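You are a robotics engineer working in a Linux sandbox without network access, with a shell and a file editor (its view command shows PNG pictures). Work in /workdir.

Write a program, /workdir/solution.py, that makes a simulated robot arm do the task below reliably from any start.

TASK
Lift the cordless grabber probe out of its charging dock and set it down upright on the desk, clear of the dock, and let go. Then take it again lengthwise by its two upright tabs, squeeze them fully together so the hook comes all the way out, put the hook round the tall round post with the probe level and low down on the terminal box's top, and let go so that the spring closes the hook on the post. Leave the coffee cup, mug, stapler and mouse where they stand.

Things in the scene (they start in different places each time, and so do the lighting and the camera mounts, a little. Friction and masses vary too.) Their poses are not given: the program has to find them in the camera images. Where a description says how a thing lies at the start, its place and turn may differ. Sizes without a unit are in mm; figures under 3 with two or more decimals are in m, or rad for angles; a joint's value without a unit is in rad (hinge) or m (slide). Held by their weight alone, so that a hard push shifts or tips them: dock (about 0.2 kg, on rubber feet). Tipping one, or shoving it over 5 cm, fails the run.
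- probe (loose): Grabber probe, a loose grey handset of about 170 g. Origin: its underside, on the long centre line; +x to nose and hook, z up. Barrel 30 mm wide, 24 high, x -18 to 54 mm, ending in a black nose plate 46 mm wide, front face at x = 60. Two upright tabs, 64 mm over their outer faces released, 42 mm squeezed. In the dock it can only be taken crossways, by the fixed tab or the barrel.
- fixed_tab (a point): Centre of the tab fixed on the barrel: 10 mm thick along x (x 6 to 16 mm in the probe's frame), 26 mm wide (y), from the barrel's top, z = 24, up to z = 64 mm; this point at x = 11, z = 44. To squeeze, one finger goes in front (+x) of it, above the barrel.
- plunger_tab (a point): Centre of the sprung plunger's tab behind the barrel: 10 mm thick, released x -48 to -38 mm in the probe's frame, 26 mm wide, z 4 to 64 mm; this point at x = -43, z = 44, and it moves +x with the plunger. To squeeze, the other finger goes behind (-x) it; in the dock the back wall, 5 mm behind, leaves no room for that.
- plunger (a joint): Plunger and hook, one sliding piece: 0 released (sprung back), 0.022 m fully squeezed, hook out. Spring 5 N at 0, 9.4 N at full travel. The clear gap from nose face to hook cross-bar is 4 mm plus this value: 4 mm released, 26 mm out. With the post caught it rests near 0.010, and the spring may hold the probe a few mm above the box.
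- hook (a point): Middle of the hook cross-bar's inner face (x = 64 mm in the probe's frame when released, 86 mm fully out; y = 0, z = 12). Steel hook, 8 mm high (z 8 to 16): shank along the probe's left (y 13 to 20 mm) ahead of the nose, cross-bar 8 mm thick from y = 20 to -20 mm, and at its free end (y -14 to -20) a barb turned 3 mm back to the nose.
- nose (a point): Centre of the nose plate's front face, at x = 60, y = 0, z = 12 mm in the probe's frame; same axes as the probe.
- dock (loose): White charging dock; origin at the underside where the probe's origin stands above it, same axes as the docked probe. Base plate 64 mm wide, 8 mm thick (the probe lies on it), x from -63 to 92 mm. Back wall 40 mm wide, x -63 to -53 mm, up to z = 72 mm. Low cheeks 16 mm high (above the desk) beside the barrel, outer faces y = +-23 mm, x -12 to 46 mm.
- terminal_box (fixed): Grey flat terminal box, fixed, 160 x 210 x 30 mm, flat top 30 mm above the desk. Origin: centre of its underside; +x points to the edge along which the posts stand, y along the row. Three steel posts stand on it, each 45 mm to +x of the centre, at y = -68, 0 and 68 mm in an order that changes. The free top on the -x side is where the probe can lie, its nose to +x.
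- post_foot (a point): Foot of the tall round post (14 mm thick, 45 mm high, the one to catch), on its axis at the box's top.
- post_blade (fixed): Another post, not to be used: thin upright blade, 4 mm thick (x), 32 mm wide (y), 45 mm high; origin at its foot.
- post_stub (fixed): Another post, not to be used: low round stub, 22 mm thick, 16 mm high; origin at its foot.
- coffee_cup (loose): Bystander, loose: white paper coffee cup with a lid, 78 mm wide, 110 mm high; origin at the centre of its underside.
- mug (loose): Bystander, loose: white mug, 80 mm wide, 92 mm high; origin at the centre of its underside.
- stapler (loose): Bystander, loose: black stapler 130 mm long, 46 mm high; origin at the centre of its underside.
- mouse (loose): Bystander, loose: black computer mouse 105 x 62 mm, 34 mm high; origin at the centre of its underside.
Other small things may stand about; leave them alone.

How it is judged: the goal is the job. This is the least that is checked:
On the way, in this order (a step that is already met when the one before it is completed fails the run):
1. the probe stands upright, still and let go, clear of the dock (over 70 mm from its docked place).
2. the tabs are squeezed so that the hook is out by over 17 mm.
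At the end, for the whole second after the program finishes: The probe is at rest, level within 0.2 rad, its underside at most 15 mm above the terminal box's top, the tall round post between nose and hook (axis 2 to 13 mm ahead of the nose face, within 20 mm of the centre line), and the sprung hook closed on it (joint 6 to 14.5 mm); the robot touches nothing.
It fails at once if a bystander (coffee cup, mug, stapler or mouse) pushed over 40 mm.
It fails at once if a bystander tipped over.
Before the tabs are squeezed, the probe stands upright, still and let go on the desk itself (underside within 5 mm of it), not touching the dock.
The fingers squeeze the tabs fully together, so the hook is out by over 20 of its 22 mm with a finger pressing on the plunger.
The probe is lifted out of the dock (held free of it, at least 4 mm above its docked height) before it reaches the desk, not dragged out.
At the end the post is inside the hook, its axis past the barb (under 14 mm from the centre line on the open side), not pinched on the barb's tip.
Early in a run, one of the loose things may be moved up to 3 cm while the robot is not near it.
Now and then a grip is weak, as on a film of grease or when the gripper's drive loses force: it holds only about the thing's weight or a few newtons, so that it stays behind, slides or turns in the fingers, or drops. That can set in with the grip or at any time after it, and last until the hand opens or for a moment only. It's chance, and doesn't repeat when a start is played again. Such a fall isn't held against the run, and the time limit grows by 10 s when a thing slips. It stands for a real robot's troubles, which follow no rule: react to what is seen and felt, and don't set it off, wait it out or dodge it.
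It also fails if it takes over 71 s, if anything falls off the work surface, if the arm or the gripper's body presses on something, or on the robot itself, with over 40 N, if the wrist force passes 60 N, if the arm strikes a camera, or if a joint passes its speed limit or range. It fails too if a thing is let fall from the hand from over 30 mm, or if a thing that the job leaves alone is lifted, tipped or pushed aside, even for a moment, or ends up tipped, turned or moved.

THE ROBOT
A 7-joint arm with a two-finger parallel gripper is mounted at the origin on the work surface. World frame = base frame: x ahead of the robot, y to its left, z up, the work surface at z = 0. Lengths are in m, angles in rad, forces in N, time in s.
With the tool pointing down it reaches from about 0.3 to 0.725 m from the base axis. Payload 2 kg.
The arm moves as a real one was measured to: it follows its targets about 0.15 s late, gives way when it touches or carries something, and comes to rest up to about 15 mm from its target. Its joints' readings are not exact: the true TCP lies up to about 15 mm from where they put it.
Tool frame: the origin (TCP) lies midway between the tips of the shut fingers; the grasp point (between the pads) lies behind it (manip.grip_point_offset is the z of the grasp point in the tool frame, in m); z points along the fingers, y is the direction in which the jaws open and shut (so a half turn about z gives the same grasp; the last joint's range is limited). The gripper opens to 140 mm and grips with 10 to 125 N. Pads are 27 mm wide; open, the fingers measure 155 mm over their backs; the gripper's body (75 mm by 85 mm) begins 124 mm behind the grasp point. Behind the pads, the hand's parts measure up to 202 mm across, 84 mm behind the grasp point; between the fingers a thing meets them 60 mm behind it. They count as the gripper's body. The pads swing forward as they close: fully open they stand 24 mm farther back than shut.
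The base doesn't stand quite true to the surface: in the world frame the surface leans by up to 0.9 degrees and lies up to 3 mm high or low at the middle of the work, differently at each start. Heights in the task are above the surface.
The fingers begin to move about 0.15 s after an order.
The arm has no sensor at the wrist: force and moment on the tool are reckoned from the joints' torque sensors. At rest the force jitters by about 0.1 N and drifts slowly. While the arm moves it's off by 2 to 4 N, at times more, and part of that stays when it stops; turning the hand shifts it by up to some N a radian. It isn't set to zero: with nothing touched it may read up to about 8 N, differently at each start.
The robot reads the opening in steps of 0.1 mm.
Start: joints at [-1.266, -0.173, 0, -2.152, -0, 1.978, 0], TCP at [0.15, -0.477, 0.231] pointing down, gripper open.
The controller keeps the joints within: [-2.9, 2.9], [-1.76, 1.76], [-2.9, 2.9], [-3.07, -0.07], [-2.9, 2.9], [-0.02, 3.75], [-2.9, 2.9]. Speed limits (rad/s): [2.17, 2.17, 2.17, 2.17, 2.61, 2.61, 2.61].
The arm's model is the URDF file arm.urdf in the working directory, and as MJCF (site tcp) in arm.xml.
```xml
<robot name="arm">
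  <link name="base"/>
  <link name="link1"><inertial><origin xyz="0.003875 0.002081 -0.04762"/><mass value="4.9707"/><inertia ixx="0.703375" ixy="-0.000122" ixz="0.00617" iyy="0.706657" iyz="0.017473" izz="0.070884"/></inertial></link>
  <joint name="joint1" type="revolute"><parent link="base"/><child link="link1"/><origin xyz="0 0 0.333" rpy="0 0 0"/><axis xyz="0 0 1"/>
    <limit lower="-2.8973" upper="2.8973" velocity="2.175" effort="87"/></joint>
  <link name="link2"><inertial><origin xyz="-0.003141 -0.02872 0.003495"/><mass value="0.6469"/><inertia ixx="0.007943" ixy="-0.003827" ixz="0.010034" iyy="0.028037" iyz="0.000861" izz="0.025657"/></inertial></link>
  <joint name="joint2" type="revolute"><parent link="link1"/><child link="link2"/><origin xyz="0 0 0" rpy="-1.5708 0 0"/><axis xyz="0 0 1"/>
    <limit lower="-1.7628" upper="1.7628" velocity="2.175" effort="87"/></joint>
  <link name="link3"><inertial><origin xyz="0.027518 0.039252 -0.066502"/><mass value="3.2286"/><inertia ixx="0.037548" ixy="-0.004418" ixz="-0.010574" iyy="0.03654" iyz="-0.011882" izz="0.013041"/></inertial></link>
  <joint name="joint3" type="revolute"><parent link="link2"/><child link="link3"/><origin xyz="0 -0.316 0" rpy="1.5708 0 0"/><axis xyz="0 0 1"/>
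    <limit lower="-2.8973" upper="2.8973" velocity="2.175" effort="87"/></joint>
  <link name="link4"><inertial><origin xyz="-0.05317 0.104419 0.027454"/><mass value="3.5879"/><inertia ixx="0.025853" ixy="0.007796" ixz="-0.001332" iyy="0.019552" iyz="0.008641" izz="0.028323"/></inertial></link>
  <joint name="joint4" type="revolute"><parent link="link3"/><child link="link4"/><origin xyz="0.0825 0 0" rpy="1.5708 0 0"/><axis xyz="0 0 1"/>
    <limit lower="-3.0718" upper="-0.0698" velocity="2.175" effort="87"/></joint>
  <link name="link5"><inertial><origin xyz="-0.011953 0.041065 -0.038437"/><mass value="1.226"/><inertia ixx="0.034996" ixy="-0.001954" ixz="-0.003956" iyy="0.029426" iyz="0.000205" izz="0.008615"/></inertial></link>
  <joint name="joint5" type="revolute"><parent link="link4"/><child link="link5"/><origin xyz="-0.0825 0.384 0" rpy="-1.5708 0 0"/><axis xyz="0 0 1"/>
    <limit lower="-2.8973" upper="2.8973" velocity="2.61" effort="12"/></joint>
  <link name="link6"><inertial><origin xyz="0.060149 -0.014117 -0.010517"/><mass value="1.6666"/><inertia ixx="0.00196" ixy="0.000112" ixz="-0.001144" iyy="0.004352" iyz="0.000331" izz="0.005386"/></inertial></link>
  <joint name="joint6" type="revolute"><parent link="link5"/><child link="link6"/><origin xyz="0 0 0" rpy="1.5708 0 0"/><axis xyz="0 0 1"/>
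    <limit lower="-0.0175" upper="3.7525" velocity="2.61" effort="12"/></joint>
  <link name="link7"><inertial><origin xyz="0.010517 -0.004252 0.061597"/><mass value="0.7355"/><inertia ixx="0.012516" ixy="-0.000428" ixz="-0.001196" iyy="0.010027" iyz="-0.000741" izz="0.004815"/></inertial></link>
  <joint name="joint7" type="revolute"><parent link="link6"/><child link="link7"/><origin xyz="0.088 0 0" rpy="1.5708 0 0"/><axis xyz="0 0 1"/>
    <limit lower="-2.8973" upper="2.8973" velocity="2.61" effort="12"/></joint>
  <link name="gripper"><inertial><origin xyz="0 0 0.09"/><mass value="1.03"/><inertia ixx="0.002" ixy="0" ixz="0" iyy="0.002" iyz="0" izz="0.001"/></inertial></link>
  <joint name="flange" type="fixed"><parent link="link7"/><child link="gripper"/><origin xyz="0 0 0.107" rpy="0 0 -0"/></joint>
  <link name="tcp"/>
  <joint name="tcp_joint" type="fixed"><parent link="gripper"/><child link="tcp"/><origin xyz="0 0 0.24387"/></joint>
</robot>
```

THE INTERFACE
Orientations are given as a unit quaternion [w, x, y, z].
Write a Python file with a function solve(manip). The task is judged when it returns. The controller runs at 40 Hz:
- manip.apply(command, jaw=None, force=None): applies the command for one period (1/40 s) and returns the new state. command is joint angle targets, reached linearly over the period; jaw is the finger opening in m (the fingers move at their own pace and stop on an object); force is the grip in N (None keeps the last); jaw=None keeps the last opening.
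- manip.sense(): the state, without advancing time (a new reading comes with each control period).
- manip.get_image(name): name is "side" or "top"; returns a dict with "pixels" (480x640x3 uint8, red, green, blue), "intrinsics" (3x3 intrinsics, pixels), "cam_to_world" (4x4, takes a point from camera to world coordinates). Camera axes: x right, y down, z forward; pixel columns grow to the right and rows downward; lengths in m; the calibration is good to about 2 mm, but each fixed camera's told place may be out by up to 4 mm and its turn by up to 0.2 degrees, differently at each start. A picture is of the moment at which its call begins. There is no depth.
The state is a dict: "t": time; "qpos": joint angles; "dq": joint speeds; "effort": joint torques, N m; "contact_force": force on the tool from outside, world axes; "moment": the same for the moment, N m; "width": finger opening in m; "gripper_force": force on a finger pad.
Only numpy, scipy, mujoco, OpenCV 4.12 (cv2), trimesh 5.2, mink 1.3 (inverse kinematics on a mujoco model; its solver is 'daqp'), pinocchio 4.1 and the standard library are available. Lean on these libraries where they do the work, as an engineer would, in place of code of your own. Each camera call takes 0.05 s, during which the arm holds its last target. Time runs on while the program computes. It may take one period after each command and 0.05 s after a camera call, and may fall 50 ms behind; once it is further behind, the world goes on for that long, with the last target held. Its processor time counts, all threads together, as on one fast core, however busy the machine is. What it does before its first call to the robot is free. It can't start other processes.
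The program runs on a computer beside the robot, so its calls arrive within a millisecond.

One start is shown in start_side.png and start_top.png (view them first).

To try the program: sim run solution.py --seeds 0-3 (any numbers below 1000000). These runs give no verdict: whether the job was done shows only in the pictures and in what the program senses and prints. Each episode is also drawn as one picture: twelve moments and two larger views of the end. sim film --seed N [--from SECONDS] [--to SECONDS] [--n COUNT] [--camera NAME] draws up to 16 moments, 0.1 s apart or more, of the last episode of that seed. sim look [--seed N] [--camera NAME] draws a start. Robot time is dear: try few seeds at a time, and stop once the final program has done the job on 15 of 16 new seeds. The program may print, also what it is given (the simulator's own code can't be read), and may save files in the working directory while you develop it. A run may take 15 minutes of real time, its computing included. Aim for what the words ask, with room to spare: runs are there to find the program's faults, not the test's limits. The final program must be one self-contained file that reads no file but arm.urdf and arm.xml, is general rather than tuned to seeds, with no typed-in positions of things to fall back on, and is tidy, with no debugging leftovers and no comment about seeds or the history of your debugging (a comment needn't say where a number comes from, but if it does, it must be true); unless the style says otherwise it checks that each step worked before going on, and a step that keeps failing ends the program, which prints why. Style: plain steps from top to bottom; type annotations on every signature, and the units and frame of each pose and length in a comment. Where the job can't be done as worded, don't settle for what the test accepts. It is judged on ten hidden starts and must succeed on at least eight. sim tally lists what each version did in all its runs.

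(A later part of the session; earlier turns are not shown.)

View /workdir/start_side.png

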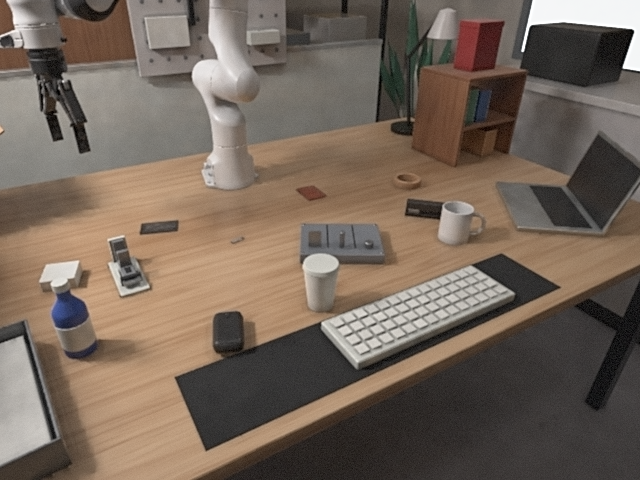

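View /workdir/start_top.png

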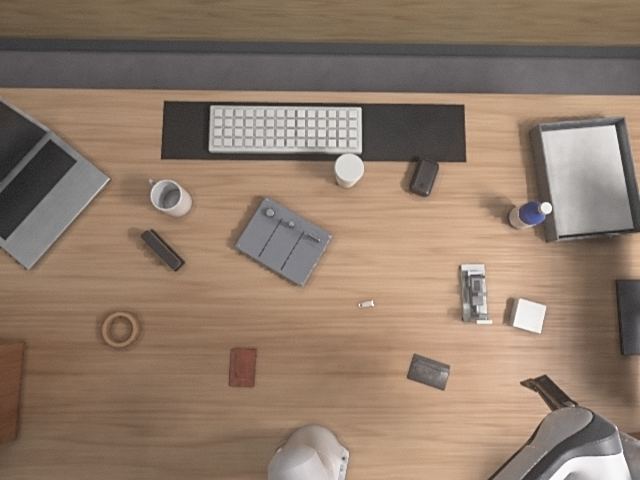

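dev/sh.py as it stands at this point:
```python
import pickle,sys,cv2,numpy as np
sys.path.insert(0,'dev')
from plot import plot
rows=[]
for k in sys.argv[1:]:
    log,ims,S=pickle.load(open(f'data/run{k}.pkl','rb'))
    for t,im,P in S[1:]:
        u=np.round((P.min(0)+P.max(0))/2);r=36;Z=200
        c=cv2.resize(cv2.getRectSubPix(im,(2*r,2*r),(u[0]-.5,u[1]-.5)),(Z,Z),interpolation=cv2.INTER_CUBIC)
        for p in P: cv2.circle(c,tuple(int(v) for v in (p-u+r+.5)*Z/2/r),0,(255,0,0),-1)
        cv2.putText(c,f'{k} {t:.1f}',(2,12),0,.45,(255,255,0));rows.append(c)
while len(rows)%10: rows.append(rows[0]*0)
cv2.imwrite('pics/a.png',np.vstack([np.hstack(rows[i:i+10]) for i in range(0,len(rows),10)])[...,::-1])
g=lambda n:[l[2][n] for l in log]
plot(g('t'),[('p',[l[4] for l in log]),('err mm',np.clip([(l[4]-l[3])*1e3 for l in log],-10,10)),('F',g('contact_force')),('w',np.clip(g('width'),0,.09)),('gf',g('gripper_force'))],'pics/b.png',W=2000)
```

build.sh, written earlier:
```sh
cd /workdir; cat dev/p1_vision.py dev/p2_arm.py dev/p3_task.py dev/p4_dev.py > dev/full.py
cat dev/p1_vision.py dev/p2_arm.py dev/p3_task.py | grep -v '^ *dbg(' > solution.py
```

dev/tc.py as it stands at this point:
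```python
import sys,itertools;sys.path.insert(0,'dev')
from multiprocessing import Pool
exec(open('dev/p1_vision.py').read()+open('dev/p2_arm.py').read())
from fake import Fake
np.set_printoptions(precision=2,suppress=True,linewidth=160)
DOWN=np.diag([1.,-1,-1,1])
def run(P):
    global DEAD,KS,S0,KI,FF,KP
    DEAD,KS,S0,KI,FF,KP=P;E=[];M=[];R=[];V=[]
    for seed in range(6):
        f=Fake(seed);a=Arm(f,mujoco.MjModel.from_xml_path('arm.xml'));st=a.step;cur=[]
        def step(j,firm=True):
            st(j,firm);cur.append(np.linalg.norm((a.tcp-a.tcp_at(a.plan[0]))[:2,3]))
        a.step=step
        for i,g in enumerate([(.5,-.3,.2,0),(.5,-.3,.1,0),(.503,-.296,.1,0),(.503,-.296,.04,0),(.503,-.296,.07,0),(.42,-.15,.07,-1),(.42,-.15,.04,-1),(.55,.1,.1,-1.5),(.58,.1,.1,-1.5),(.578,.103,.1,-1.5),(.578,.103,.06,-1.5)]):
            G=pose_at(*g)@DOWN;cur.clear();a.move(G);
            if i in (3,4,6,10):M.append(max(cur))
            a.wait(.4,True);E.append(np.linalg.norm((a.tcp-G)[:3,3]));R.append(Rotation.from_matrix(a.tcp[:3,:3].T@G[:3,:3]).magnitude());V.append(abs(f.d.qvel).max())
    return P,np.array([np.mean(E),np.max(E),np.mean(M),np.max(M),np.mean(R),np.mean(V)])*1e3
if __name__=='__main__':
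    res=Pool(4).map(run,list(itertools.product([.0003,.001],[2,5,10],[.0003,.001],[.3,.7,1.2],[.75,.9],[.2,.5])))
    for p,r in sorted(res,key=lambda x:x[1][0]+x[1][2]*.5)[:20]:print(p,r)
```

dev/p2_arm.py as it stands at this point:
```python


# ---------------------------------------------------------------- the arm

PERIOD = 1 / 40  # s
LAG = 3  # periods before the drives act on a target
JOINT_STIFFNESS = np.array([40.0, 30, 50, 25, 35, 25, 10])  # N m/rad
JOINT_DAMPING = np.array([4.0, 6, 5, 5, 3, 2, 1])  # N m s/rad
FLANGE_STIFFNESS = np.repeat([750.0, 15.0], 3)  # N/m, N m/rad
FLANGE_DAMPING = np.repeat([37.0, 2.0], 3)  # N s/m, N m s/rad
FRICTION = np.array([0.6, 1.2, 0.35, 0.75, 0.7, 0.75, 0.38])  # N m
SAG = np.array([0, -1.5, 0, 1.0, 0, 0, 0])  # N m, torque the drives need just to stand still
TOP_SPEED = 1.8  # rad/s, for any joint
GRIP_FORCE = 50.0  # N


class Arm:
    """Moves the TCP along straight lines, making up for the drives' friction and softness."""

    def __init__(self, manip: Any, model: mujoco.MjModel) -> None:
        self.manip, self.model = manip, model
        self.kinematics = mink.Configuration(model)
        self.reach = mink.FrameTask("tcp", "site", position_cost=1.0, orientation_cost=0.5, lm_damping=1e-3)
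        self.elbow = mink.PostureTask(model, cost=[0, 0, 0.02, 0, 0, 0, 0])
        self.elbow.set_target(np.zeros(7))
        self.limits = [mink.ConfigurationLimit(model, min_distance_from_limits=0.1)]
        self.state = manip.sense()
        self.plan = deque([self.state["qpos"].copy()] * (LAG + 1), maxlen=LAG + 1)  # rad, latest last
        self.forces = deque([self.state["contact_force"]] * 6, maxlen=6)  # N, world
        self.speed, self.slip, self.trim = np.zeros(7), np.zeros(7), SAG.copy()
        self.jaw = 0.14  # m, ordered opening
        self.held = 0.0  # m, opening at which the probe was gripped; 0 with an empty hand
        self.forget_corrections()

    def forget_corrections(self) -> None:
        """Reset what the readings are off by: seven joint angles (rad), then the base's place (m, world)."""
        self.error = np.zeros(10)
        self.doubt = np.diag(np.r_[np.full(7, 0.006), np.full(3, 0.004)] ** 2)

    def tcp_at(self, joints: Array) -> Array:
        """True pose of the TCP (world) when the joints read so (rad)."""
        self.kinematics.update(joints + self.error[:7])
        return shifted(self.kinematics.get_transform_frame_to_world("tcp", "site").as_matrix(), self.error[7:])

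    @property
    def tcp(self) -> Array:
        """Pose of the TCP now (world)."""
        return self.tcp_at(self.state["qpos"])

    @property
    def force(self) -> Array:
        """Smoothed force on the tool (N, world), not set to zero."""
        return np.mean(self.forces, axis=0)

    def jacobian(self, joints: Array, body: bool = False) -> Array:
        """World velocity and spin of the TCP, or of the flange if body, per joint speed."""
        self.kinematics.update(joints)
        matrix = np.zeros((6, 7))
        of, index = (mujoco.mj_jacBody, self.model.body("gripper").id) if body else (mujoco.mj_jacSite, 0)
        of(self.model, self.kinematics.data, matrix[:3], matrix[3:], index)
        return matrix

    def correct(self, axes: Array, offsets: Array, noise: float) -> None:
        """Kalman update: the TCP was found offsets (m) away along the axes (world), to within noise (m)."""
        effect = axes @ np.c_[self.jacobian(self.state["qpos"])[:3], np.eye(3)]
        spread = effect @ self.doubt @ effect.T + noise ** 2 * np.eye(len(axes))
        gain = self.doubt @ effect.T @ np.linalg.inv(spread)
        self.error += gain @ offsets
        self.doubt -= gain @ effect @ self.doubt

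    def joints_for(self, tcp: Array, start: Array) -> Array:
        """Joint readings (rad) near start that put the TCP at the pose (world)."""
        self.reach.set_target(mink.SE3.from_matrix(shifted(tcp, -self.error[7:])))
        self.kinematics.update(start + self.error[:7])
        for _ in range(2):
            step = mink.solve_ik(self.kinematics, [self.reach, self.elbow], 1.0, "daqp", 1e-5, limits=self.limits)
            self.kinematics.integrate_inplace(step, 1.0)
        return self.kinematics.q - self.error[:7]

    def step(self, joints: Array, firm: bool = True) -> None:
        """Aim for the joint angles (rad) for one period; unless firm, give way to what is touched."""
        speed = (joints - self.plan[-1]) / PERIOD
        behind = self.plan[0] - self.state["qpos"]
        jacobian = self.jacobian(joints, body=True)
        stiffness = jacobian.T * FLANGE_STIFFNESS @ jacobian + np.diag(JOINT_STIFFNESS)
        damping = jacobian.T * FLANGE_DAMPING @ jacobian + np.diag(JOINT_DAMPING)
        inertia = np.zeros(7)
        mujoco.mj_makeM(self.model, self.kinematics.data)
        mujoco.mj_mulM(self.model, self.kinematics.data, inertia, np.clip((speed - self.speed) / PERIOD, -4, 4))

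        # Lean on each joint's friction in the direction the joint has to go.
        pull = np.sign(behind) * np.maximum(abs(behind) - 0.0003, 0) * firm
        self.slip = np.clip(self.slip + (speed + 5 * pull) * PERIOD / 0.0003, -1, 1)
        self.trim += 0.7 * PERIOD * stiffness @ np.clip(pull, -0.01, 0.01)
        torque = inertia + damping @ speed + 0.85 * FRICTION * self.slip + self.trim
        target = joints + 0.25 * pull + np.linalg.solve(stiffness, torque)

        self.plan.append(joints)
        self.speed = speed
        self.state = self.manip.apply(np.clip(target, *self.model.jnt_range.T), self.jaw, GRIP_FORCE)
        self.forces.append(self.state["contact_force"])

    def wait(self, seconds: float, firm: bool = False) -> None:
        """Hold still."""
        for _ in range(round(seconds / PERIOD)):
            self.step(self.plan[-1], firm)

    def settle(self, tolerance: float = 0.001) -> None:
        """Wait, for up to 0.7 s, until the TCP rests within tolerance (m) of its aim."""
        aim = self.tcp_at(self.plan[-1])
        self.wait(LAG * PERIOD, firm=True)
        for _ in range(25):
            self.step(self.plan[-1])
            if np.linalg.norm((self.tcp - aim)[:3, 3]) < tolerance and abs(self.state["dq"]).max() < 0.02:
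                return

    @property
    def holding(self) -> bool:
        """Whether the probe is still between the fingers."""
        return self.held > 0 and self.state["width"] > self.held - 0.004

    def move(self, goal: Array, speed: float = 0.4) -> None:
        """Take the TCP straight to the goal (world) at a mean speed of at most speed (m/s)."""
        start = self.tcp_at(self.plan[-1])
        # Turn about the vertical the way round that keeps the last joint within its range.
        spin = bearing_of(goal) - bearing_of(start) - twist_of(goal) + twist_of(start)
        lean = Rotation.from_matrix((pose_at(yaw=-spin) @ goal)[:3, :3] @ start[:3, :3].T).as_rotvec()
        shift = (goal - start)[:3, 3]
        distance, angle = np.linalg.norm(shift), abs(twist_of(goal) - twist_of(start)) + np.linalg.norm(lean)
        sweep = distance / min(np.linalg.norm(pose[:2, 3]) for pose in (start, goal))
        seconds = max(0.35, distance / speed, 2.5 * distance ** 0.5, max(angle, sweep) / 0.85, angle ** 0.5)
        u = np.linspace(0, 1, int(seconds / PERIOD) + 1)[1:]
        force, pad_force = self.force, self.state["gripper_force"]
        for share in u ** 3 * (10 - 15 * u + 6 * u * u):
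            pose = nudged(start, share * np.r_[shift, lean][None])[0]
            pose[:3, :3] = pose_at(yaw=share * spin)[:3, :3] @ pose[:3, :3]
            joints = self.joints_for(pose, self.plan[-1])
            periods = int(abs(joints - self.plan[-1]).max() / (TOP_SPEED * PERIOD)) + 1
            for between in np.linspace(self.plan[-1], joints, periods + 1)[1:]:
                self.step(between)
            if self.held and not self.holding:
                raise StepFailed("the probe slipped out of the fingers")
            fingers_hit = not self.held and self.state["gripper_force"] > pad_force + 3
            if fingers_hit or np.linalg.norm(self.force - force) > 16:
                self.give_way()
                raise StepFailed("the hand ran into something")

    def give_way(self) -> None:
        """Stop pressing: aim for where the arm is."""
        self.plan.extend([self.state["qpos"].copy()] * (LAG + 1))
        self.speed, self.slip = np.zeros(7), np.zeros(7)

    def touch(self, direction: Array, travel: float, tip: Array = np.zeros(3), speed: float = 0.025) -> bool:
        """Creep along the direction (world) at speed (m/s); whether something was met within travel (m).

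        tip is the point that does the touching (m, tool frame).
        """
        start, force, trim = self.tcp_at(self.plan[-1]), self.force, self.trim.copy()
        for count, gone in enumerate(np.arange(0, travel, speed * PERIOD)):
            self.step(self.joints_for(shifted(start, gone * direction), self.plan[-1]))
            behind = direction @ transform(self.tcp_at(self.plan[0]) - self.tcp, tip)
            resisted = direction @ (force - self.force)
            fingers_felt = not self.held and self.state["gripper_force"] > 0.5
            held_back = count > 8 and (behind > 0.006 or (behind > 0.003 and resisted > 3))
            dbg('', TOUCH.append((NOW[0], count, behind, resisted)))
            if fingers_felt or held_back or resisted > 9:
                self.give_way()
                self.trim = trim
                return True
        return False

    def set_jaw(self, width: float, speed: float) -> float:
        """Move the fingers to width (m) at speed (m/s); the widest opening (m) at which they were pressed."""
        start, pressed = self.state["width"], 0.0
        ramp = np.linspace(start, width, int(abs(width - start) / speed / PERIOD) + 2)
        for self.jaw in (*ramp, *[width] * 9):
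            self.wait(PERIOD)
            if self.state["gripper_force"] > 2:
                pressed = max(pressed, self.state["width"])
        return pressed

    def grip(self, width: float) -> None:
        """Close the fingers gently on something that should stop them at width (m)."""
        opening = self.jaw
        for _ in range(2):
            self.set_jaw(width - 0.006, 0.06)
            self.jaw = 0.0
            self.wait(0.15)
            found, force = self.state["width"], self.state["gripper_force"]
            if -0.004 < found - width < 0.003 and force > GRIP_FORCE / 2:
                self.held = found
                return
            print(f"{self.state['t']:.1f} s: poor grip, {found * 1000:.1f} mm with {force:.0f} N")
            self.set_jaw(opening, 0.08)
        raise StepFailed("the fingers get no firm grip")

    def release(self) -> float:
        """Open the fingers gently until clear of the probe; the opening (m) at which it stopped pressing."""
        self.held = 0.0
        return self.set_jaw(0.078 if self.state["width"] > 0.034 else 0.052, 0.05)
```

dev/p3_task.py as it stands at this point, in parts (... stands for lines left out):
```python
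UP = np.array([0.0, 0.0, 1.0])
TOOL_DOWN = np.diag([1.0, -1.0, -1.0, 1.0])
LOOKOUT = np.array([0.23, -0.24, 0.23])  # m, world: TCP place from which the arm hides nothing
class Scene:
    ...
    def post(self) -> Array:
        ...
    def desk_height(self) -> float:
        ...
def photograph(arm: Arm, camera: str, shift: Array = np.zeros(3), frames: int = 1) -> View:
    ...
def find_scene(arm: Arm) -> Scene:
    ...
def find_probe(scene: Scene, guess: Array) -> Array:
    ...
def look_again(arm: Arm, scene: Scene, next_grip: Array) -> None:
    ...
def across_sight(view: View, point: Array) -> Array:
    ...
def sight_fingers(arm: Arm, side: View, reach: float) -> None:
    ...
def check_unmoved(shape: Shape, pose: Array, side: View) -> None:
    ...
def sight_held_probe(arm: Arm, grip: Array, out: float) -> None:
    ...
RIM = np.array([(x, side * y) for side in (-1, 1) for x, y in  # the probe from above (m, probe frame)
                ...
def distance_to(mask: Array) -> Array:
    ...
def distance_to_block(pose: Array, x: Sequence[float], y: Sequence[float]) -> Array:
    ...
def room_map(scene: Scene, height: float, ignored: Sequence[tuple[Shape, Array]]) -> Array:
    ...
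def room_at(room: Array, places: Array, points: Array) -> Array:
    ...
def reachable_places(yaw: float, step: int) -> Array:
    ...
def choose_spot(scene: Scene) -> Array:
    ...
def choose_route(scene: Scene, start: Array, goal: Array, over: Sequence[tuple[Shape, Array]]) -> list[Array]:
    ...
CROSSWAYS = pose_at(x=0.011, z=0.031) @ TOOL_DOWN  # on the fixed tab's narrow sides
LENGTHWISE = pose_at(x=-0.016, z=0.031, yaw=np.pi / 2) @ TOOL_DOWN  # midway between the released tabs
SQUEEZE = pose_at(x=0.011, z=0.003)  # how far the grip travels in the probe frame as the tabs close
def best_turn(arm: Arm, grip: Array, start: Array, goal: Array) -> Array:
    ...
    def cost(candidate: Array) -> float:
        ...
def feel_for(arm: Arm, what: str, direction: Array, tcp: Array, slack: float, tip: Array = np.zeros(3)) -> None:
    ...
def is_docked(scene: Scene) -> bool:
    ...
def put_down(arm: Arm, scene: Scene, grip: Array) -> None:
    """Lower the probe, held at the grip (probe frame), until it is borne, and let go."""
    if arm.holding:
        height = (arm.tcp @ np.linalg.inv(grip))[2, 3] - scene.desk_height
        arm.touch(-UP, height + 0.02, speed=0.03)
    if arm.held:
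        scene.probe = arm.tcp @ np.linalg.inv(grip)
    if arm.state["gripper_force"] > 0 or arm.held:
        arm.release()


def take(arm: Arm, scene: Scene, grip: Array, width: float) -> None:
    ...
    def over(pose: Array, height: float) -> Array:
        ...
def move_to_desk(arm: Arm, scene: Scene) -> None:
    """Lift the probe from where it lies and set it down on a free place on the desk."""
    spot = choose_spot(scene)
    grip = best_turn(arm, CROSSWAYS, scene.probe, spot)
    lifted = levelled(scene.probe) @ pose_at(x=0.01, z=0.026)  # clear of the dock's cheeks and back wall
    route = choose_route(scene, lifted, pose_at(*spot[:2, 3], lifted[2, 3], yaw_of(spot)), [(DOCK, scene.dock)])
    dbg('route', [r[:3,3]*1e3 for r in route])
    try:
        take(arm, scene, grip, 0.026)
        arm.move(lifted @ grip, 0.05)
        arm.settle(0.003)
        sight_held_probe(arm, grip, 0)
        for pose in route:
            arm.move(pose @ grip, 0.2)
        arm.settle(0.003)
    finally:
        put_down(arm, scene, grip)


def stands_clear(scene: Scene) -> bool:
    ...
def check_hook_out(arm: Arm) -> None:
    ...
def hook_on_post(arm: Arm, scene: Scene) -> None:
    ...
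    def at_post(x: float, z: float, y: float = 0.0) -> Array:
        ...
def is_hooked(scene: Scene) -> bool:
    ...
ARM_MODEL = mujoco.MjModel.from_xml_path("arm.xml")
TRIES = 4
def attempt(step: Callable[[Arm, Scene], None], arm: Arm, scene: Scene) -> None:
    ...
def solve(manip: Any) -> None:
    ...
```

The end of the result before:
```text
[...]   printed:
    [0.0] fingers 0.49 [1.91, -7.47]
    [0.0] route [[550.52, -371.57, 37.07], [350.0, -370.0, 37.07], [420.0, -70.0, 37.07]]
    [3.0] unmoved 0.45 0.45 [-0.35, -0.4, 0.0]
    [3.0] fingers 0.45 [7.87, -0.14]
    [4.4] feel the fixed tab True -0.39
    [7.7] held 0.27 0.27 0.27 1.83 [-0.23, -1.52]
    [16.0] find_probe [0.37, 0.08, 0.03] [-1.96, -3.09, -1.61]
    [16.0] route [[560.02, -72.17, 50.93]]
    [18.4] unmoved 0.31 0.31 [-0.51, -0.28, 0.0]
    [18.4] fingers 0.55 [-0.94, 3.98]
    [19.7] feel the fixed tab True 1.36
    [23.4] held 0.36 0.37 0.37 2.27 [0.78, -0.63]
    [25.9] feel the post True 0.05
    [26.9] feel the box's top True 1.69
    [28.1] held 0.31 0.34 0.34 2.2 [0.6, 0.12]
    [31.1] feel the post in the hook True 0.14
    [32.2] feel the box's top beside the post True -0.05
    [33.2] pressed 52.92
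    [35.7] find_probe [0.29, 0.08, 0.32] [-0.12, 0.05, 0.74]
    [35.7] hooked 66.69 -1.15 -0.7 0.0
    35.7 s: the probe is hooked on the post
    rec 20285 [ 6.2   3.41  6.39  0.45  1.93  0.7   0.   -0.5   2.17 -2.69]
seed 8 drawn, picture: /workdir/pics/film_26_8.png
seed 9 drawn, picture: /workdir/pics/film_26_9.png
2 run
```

```bash
cd /workdir; python3 dev/sh.py 20285 65199; cat > dev/tl.py <<'E'
import pickle,sys,numpy as np
np.set_printoptions(precision=1,suppress=True,linewidth=170)
log,ims,S=pickle.load(open(f'data/run{sys.argv[1]}.pkl','rb'))
for c,j,s,a,p in log[::2]:
    if float(sys.argv[2])<s['t']<float(sys.argv[3]): print(round(s['t'],2),p*1e3,(p-a)*1e3,s['contact_force'],round(s['width']*1e3,1),round(s['gripper_force'],1),s['qpos'][6].round(2))
E
python3 dev/tl.py 65199 18.9 20.7; python3 - <<'E'
import pickle,numpy as np,glob
for f in glob.glob('/workdir/data/touch*.pkl'):
    T=np.array(pickle.load(open(f,'rb')));st=list(np.flatnonzero(T[:,1]==0))+[len(T)]
    print(f[-9:],[(len(x),round(x[9:-9,2].max()*1e3,1),round(x[:-9,3].max(),1),'end',round(x[-1,2]*1e3,1),round(x[-1,3],1)) for x in (T[a:b] for a,b in zip(st,st[1:])) if len(x)>19].__repr__().replace('np.float64',''))
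E
```

View /workdir/pics/a.png

```text
18.92 [438. -60.  65.] [-0.5 -0.2  0.3] [ 1.2 -0.1  1.2] 0.0 0.0 1.23
18.97 [438.2 -60.1  63.7] [-0.4 -0.2  0.3] [ 0.8 -0.1  0.4] 0.0 0.0 1.23
19.02 [438.3 -60.1  62.5] [-0.3 -0.2  0.3] [ 0.1 -0.3 -0.1] 0.0 0.0 1.23
19.07 [438.3 -60.1  61.3] [-0.2 -0.2  0.3] [ 1.7 -0.6  0.4] 0.0 0.0 1.23
19.12 [438.4 -60.1  60. ] [-0.2 -0.2  0.4] [-0.3  0.4  2.2] 0.0 1.1 1.23
19.17 [436.9 -59.3  58.7] [ 0.1 -0.1  0.1] [-0.7 -0.9  4.5] 0.0 2.1 1.23
19.22 [436.9 -59.2  58.8] [ 0.2 -0.   0.1] [-1.7 -0.5  5. ] 0.0 2.6 1.23
19.27 [437.  -59.2  58.8] [0.2 0.  0.2] [-0.9 -1.1  2.8] -0.0 0.7 1.23
19.32 [437.  -59.2  58.8] [0.2 0.  0.2] [-0.3 -1.2  2.8] -0.0 0.7 1.23
19.37 [437.  -59.2  58.8] [0.2 0.1 0.2] [-1.3 -1.3  4.5] 2.2 1.3 1.23
19.42 [437.  -59.2  58.9] [0.3 0.  0.2] [-1.  -1.7  5.1] 4.7 1.5 1.23
19.47 [437.1 -59.2  58.9] [0.3 0.  0.3] [-0.7 -1.2  4.4] 7.2 1.5 1.23
19.52 [437.1 -59.2  59. ] [0.3 0.  0.3] [-0.8 -1.4  3.6] 9.6 1.4 1.23
19.57 [437.1 -59.2  59. ] [0.3 0.  0.3] [-0.5 -1.8  3.6] 12.1 1.4 1.23
19.62 [437.1 -59.2  59. ] [0.3 0.  0.3] [-0.6 -2.   3.2] 14.5 1.3 1.23
19.67 [437.1 -59.2  59. ] [0.3 0.  0.3] [-0.  -1.7  3. ] 17.0 1.0 1.23
19.72 [437.1 -59.2  59. ] [ 0.3 -0.   0.4] [ 0.3 -1.3  2.3] 19.5 0.6 1.23
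19.77 [437.1 -59.2  59. ] [0.4 0.  0.4] [ 1.2 -1.3  1.1] 22.0 0.1 1.23
19.82 [437.1 -59.2  59. ] [0.3 0.  0.3] [ 1.1 -0.7  0.8] 24.5 0.0 1.23
19.87 [437.1 -59.2  59. ] [0.4 0.  0.3] [ 1.6 -0.7  1.3] 27.0 0.0 1.23
19.92 [437.1 -59.2  59. ] [0.3 0.  0.3] [ 1.5 -0.3  1.3] 29.5 0.0 1.23
19.97 [437.1 -59.2  59. ] [0.3 0.  0.3] [ 1.2 -0.   1.2] 32.0 0.0 1.23
20.02 [437.1 -59.2  59. ] [0.3 0.  0.3] [1.5 0.2 1.6] 34.5 0.0 1.23
20.07 [437.1 -59.2  59. ] [0.3 0.  0.3] [1.1 0.2 1.3] 36.9 0.0 1.23
20.12 [437.1 -59.2  59. ] [0.3 0.  0.3] [ 1.1 -0.1  1.1] 39.3 0.0 1.23
20.17 [437.1 -59.2  59. ] [0.3 0.  0.3] [ 1.2 -0.1  1.5] 41.8 0.0 1.23
20.22 [437.1 -59.2  59. ] [0.3 0.  0.4] [ 0.9 -0.2  1.4] 44.3 0.0 1.23
20.27 [437.1 -59.2  59. ] [0.4 0.  0.4] [ 0.7 -0.4  1.3] 46.8 0.0 1.23
20.32 [437.1 -59.2  59. ] [ 0.3 -0.   0.3] [ 0.6 -0.2  1.2] 49.3 0.0 1.23
20.37 [437.1 -59.2  59. ] [0.3 0.  0.3] [ 0.6 -0.   1.5] 51.7 0.0 1.23
20.42 [437.1 -59.2  59. ] [0.3 0.  0.3] [0.6 0.  1.1] 52.0 0.0 1.23
20.47 [437.1 -59.2  59. ] [0.3 0.  0.3] [0.5 0.1 1.1] 52.0 0.0 1.23
20.52 [437.1 -59.2  59. ] [ 0.3 -0.   0.3] [0.5 0.1 1.1] 52.0 0.0 1.23
20.57 [437.1 -59.2  59. ] [0.4 0.1 0.2] [1.4 0.3 0.7] 52.0 0.0 1.23
20.62 [437.6 -59.2  59.8] [ 0.8  0.  -0.4] [ 1.9 -1.1 -0.4] 52.0 0.0 1.23
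20.67 [438.2 -59.3  62.5] [ 1.4 -0.1 -1.2] [ 0.1 -0.7 -1.1] 52.0 0.0 1.23
89495.pkl [(26, (1.4), (2.8), 'end', (0.5), (4.5)), (55, (0.2), (1.0), 'end', (3.7), (5.7)), (30, (1.1), (2.4), 'end', (0.2), (2.2)), (35, (0.3), (2.0), 'end', (3.5), (3.7)), (28, (0.4), (0.5), 'end', (3.6), (6.0)), (47, (0.1), (0.7), 'end', (-0.1), (-0.1)), (31, (0.1), (1.4), 'end', (4.9), (3.4)), (25, (-0.1), (1.2), 'end', (3.2), (7.8))]
81490.pkl [(32, (1.5), (3.3), 'end', (0.4), (3.2)), (52, (0.9), (2.4), 'end', (3.3), (4.0)), (30, (1.2), (2.7), 'end', (0.4), (6.0)), (31, (2.1), (1.3), 'end', (4.5), (3.5)), (28, (0.8), (2.2), 'end', (3.4), (5.6)), (47, (0.2), (0.6), 'end', (-0.1), (0.6)), (35, (1.5), (0.5), 'end', (6.5), (3.4)), (25, (0.3), (1.7), 'end', (3.3), (7.8))]
20285.pkl [(31, (1.6), (1.7), 'end', (0.5), (4.1)), (52, (1.2), (1.6), 'end', (3.5), (5.9)), (28, (1.3), (2.1), 'end', (0.4), (3.1)), (38, (0.9), (1.6), 'end', (6.3), (2.3)), (26, (0.6), (0.6), 'end', (3.4), (4.7)), (47, (-0.1), (3.4), 'end', (-0.2), (2.2)), (25, (-0.2), (1.0), 'end', (3.3), (3.9)), (29, (0.0), (0.7), 'end', (5.6), (3.3))]
65199.pkl [(32, (1.4), (2.7), 'end', (0.6), (5.0)), (59, (1.0), (1.2), 'end', (3.6), (6.0)), (28, (1.2), (2.3), 'end', (0.4), (2.3)), (27, (1.2), (1.7), 'end', (0.5), (3.4)), (25, (0.6), (1.5), 'end', (3.5), (4.5)), (29, (0.7), (0.8), 'end', (3.2), (3.3)), (47, (0.1), (0.3), 'end', (-0.2), (-1.0)), (36, (0.7), (-0.0), 'end', (4.7), (3.4)), (24, (-0.0), (1.3), 'end', (3.3), (5.9))]
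```

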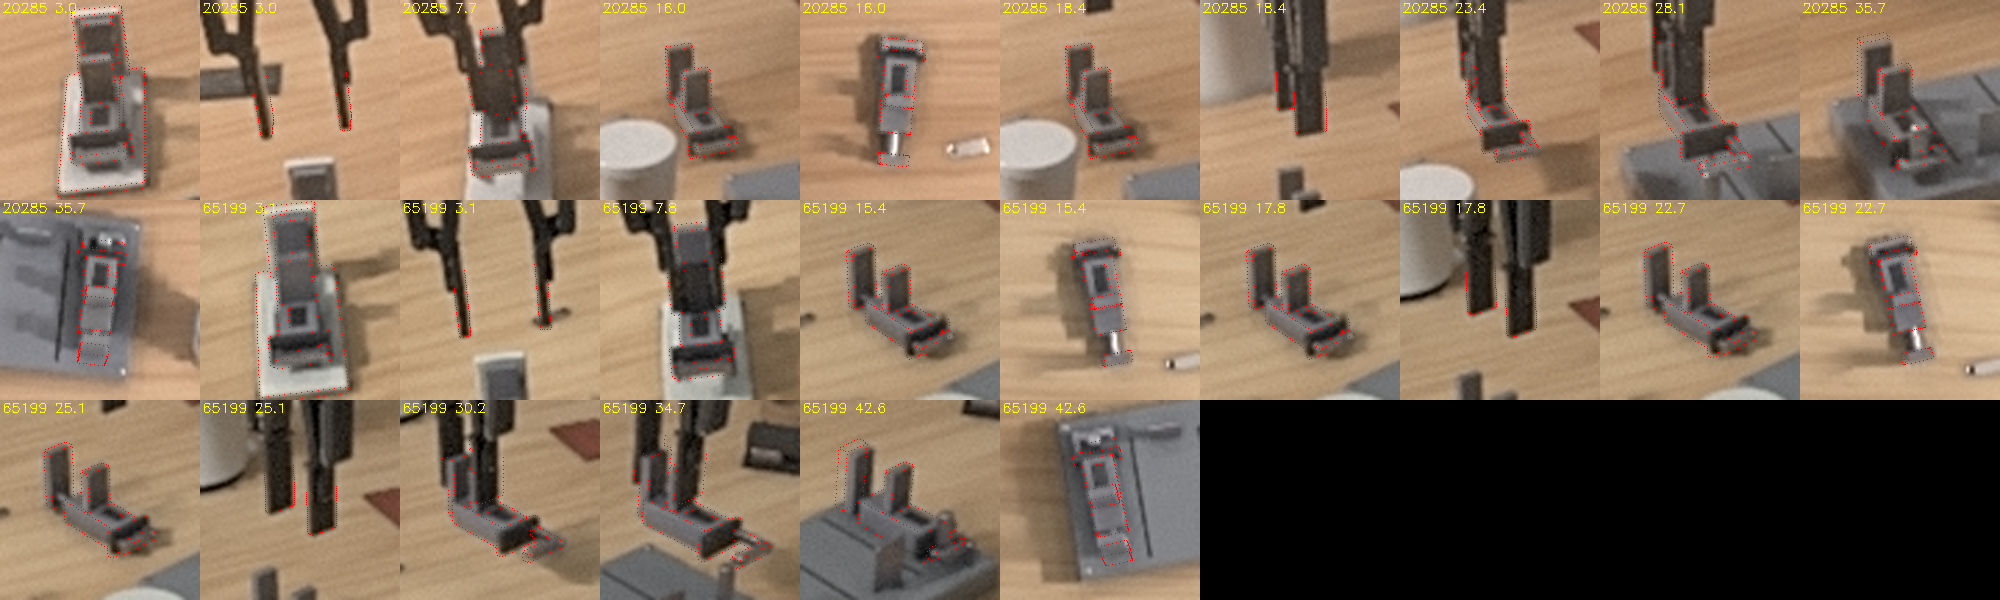

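```bash
cd /workdir; python3 - <<'E'
def sub(s,a,b):
    assert a in s, a
    return s.replace(a,b)
s=open('dev/p2_arm.py').read()
s=sub(s,'''                self.trim = trim
''','''                self.trim = trim
                self.wait(2 * LAG * PERIOD)
''')
open('dev/p2_arm.py','w').write(s)
s=open('dev/p3_task.py').read()
s=sub(s,'''    if arm.state["gripper_force"] > 0 or arm.held:
''','')
s=sub(s,'''    spot = choose_spot(scene)
''','''    if tilt_of(scene.probe) > 0.6:
        raise StepFailed("the probe lies on its side")
    spot = choose_spot(scene)
''')
open('dev/p3_task.py','w').write(s)
E
sh dev/build.sh
cat > dev/inj.sh <<'E'
# name seed grip delay duration jaw
cd /workdir; cp dev/full.py dev/inj_$1.py; cat >> dev/inj_$1.py <<X
ST=dict(n=0,was=False,t0=None,done=False)
def INJECT(t,j,f):
    h=ARM[0].held>0
    if h and not ST['was']:
        ST['n']+=1
        if ST['n']==$3: ST['t0']=t
    ST['was']=h
    if ST['t0'] is not None and not ST['done'] and t>=ST['t0']+$4:
        if t>ST['t0']+$4+$5 or not h: ST['done']=True;dbg('INJECT END')
        else: return $6,f
    return j,f
X
sim run dev/inj_$1.py --seeds $2-$2 | grep -v -e route -e unmoved -e 'fingers 0' -e '^1 run'
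E
sh dev/inj.sh a 10 1 0 99 0.0262; sh dev/inj.sh b 11 1 1.5 0.3 0.034; sh dev/inj.sh c 12 2 1.7 0.4 0.072;  sh dev/inj.sh d 13 2 6.2 0.4 0.072; sh dev/inj.sh e 14 2 1.3 99 0.061
```

```text
seed 10: ran (52.93 s, 1.33 s of it while the program computed)
  peaks (forces smoothed over 0.04 s; joint_speed as a share of its limit): {'wrist_N': 7.11, 'joint_speed': 0.64}
  printed:
    [4.6] feel the fixed tab True 1.19
    [7.8] held 0.09 0.12 0.27 21.71 [-6.22, -3.36]
    [9.4] INJECT END
    10.2 s, move_to_desk: the probe slid 22 mm in the fingers
    [12.9] find_probe [0.22, 0.27, 0.03] [-7.2, -5.54, 5.74]
    [12.9] wide [0.33, 0.23, 0.13, 0.15, 0.21] [-7.2, -5.54, 5.74] 0.0
    [17.6] feel the fixed tab True 1.13
    20.1 s: poor grip, 25.7 mm with 7 N
    [22.6] held 0.28 0.27 0.28 1.14 [-1.27, -1.13]
    [29.0] find_probe [0.32, 0.07, 0.03] [0.13, -0.82, 1.21]
    [32.9] feel the fixed tab True -0.39
    [36.7] held 0.32 0.33 0.33 1.32 [0.36, 0.02]
    [40.2] feel the post True 0.98
    [41.5] feel the box's top True -0.74
    [42.7] held 0.34 0.33 0.33 0.6 [-1.39, 0.48]
    [46.2] feel the post in the hook True -0.5
    [47.3] feel the box's top beside the post True -0.01
    [48.3] pressed 54.1
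    [50.9] find_probe [0.24, 0.07, 0.3] [-0.67, -2.14, 0.67]
    [50.9] wide [0.35, 0.25, 0.19, 0.12, 0.25] [-0.67, -2.14, 0.67] 0.0
    [50.9] hooked 66.42 -0.4 -0.66 0.0
    50.9 s: the probe is hooked on the post
    rec 97966 [ 4.53  0.88  4.37 -1.01  2.38 -2.3  -0.   -0.33  6.91  0.13]
seed 10 drawn, picture: /workdir/pics/film_27_10.png
seed 11: ran (59.07 s, 1.97 s of it while the program computed)
  peaks (forces smoothed over 0.04 s; joint_speed as a share of its limit): {'wrist_N': 11.11, 'joint_speed': 0.62}
  printed:
    [4.4] feel the fixed tab True 5.38
    [7.8] held 0.27 0.25 0.26 2.44 [0.31, -1.46]
    [8.9] INJECT END
    10.1 s, move_to_desk: the probe slipped out of the fingers
    [12.8] find_probe [0.0, 0.09, 0.02] [149.44, 32.64, -34.05]
    [12.8] wide [0.11, 0.25, 0.24, 0.13, 0.12] [60.52, -11.18, -50.06] 0.03
    [17.0] feel the fixed tab True 14.04
    17.0 s, move_to_desk: the fixed tab was not felt where it should be
    [19.8] find_probe [0.24, 0.09, 0.02] [-0.13, 0.47, -1.16]
    [19.8] wide [0.29, 0.35, 0.35, 0.35, 0.22] [17.41, -5.9, 11.79] 0.04
    [24.4] feel the fixed tab True 5.1
    [27.9] held 0.33 0.32 0.31 1.01 [0.21, -0.64]
    [35.0] find_probe [0.37, 0.08, 0.02] [-0.6, -0.33, 1.35]
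    [38.9] feel the fixed tab True 0.45
    [42.7] held 0.35 0.35 0.36 1.43 [-0.44, -1.2]
    [46.2] feel the post True 0.02
    [47.4] feel the box's top True 1.9
    [48.6] held 0.41 0.39 0.39 0.78 [2.98, 0.51]
    [51.9] feel the post in the hook True 0.83
    [53.0] feel the box's top beside the post True 0.54
    [54.0] pressed 53.06
    [56.9] find_probe [0.27, 0.08, 0.3] [0.05, -0.1, 0.83]
    [56.9] wide [0.36, 0.25, 0.22, 0.22, 0.15] [0.05, -0.1, 0.83] 0.0
    [56.9] hooked 66.37 -1.42 -1.11 0.0
    56.9 s: the probe is hooked on the post
    rec 15780 [ 2.73  4.94  3.17 -2.9   1.72 -2.81  0.   -3.74  5.34 -2.4 ]
seed 11 drawn, picture: /workdir/pics/film_28_11.png
seed 12: ran (33.85 s, 2.1 s of it while the program computed)
  peaks (forces smoothed over 0.04 s; joint_speed as a share of its limit): {'wrist_N': 6.67, 'joint_speed': 0.63}
  printed:
    [4.4] feel the fixed tab True 3.15
    [7.7] held 0.27 0.28 0.28 1.56 [0.2, -1.15]
    [14.5] find_probe [0.39, 0.06, 0.03] [-2.05, -1.27, -1.51]
    [18.2] feel the fixed tab True 1.75
    [22.0] held 0.39 0.4 0.41 3.82 [1.63, -0.17]
    [23.4] INJECT END
    24.4 s, hook_on_post: the probe slipped out of the fingers
    [26.7] find_probe [0.02, 0.06, 0.03] [68.93, -367.88, -47.37]
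    [26.7] wide [0.07, 0.35, 0.22, 0.1, 0.13] [-27.86, -44.01, -39.72] 1.58
    [26.7] hooked 111.3 1.14 -109.48 1.58
    26.7 s, move_to_desk: the probe lies on its side
    [29.4] find_probe [0.04, 0.06, 0.03] [96.57, -325.03, -7.49]
    [29.4] wide [0.07, 0.41, 0.42, 0.42, 0.23] [1.28, -0.14, -0.8] 1.56
    [29.4] hooked 109.83 4.09 -109.38 1.56
    29.4 s, move_to_desk: the probe lies on its side
    [30.8] find_probe [0.05, 0.06, 0.02] [95.56, -323.99, -6.67]
    [30.8] wide [0.07, 0.42, 0.42, 0.42, 0.24] [-0.02, -0.37, -0.24] 1.55
    [30.8] hooked 109.71 5.33 -109.7 1.55
    30.8 s, move_to_desk: the probe lies on its side
    [32.0] find_probe [0.04, 0.06, 0.02] [95.45, -324.54, -6.98]
    [32.0] wide [0.07, 0.42, 0.42, 0.42, 0.24] [0.11, 0.37, 1.72] 1.58
    [32.0] hooked 108.81 0.75 -110.15 1.58
    32.0 s, giving up: the probe could not be hooked on the post
    rec 93921 [ 4.3   2.56  4.96 -0.91  0.02 -0.12  0.   -5.52  6.04 -2.87]
seed 12 drawn, picture: /workdir/pics/film_29_12.png
seed 13: ran (43.51 s, 2.98 s of it while the program computed)
  peaks (forces smoothed over 0.04 s; joint_speed as a share of its limit): {'wrist_N': 11.85, 'joint_speed': 0.65}
  printed:
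    [4.5] feel the fixed tab True 1.42
    [7.8] held 0.3 0.31 0.31 3.84 [-0.93, -1.47]
    [15.0] find_probe [0.34, 0.07, 0.03] [-2.95, -3.78, -0.62]
    [19.0] feel the fixed tab True 1.18
    [22.9] held 0.38 0.41 0.41 2.85 [0.59, -0.12]
    [25.9] feel the post True 0.24
    [27.1] feel the box's top True 0.46
    [28.3] held 0.35 0.39 0.39 1.64 [0.53, -0.77]
    [28.6] INJECT END
    [31.8] feel the post in the hook False -13.93
    33.1 s, hook_on_post: the post in the hook was not felt where it should be
    [35.7] find_probe [0.03, 0.07, 0.02] [34.73, -381.82, -40.15]
    [35.7] wide [0.08, 0.27, 0.27, 0.31, 0.27] [1.11, 35.31, 0.09] 1.53
    [35.7] hooked 64.24 20.29 -27.57 1.53
    35.7 s, move_to_desk: the probe lies on its side
    [38.1] find_probe [0.05, 0.07, 0.02] [33.22, -417.38, -39.84]
    [38.1] wide [0.08, 0.31, 0.31, 0.21, 0.31] [-0.46, 0.2, 0.38] 1.55
    [38.1] hooked 64.87 20.82 -27.19 1.55
    38.1 s, move_to_desk: the probe lies on its side
    [39.6] find_probe [0.05, 0.07, 0.02] [33.63, -417.59, -39.99]
    [39.6] wide [0.08, 0.31, 0.31, 0.31, 0.31] [0.39, 0.76, -0.95] 1.53
    [39.6] hooked 64.23 18.97 -29.43 1.53
    39.6 s, move_to_desk: the probe lies on its side
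    [41.3] find_probe [0.06, 0.07, 0.03] [33.45, -418.3, -38.96]
    [41.3] wide [0.09, 0.31, 0.3, 0.1, 0.21] [-0.38, -0.76, 1.31] 1.55
    [41.3] hooked 64.63 21.08 -27.76 1.55
    41.3 s, giving up: the probe could not be hooked on the post
    rec 55945 [ 3.72  0.04  2.62  0.75  2.42 -1.07  0.   -3.43  6.85  0.34]
seed 13 drawn, picture: /workdir/pics/film_30_13.png
seed 14: ran (52.37 s, 0.94 s of it while the program computed)
  peaks (forces smoothed over 0.04 s; joint_speed as a share of its limit): {'wrist_N': 7.38, 'joint_speed': 0.65}
  printed:
    [4.4] feel the fixed tab True 2.91
    [7.7] held 0.26 0.24 0.24 0.54 [-1.38, -2.76]
    [14.1] find_probe [0.37, 0.04, 0.04] [-4.01, -0.13, -1.45]
    [17.9] feel the fixed tab True 2.97
    [21.6] held 0.35 0.33 0.36 10.4 [0.79, 0.2]
    [26.5] INJECT END
    27.1 s, hook_on_post: the grip gave way and the hook closed
    [29.7] find_probe [0.34, 0.04, 0.07] [-0.49, 0.1, -1.19]
    [29.7] hooked 96.15 -2.14 -0.02 0.0
    [33.8] feel the fixed tab True 1.92
    [37.6] held 0.35 0.32 0.32 3.55 [1.07, 0.28]
    [39.8] feel the post True 1.19
    [41.0] feel the box's top True 0.44
    [42.2] held 0.32 0.3 0.3 3.94 [-0.28, 0.85]
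    [45.5] feel the post in the hook True -0.35
    [46.6] feel the box's top beside the post True 0.49
    [47.6] pressed 54.1
    [50.2] find_probe [0.25, 0.04, 0.3] [-0.24, -1.14, -0.15]
    [50.2] wide [0.35, 0.25, 0.24, 0.13, 0.13] [-0.24, -1.14, -0.15] 0.0
    [50.2] hooked 67.09 -1.07 -0.1 0.0
    50.2 s: the probe is hooked on the post
    rec 37183 [ 5.8   3.14  5.43  0.17  2.22 -1.    0.   -9.47  6.41 -8.66]
seed 14 drawn, picture: /workdir/pics/film_31_14.png
```

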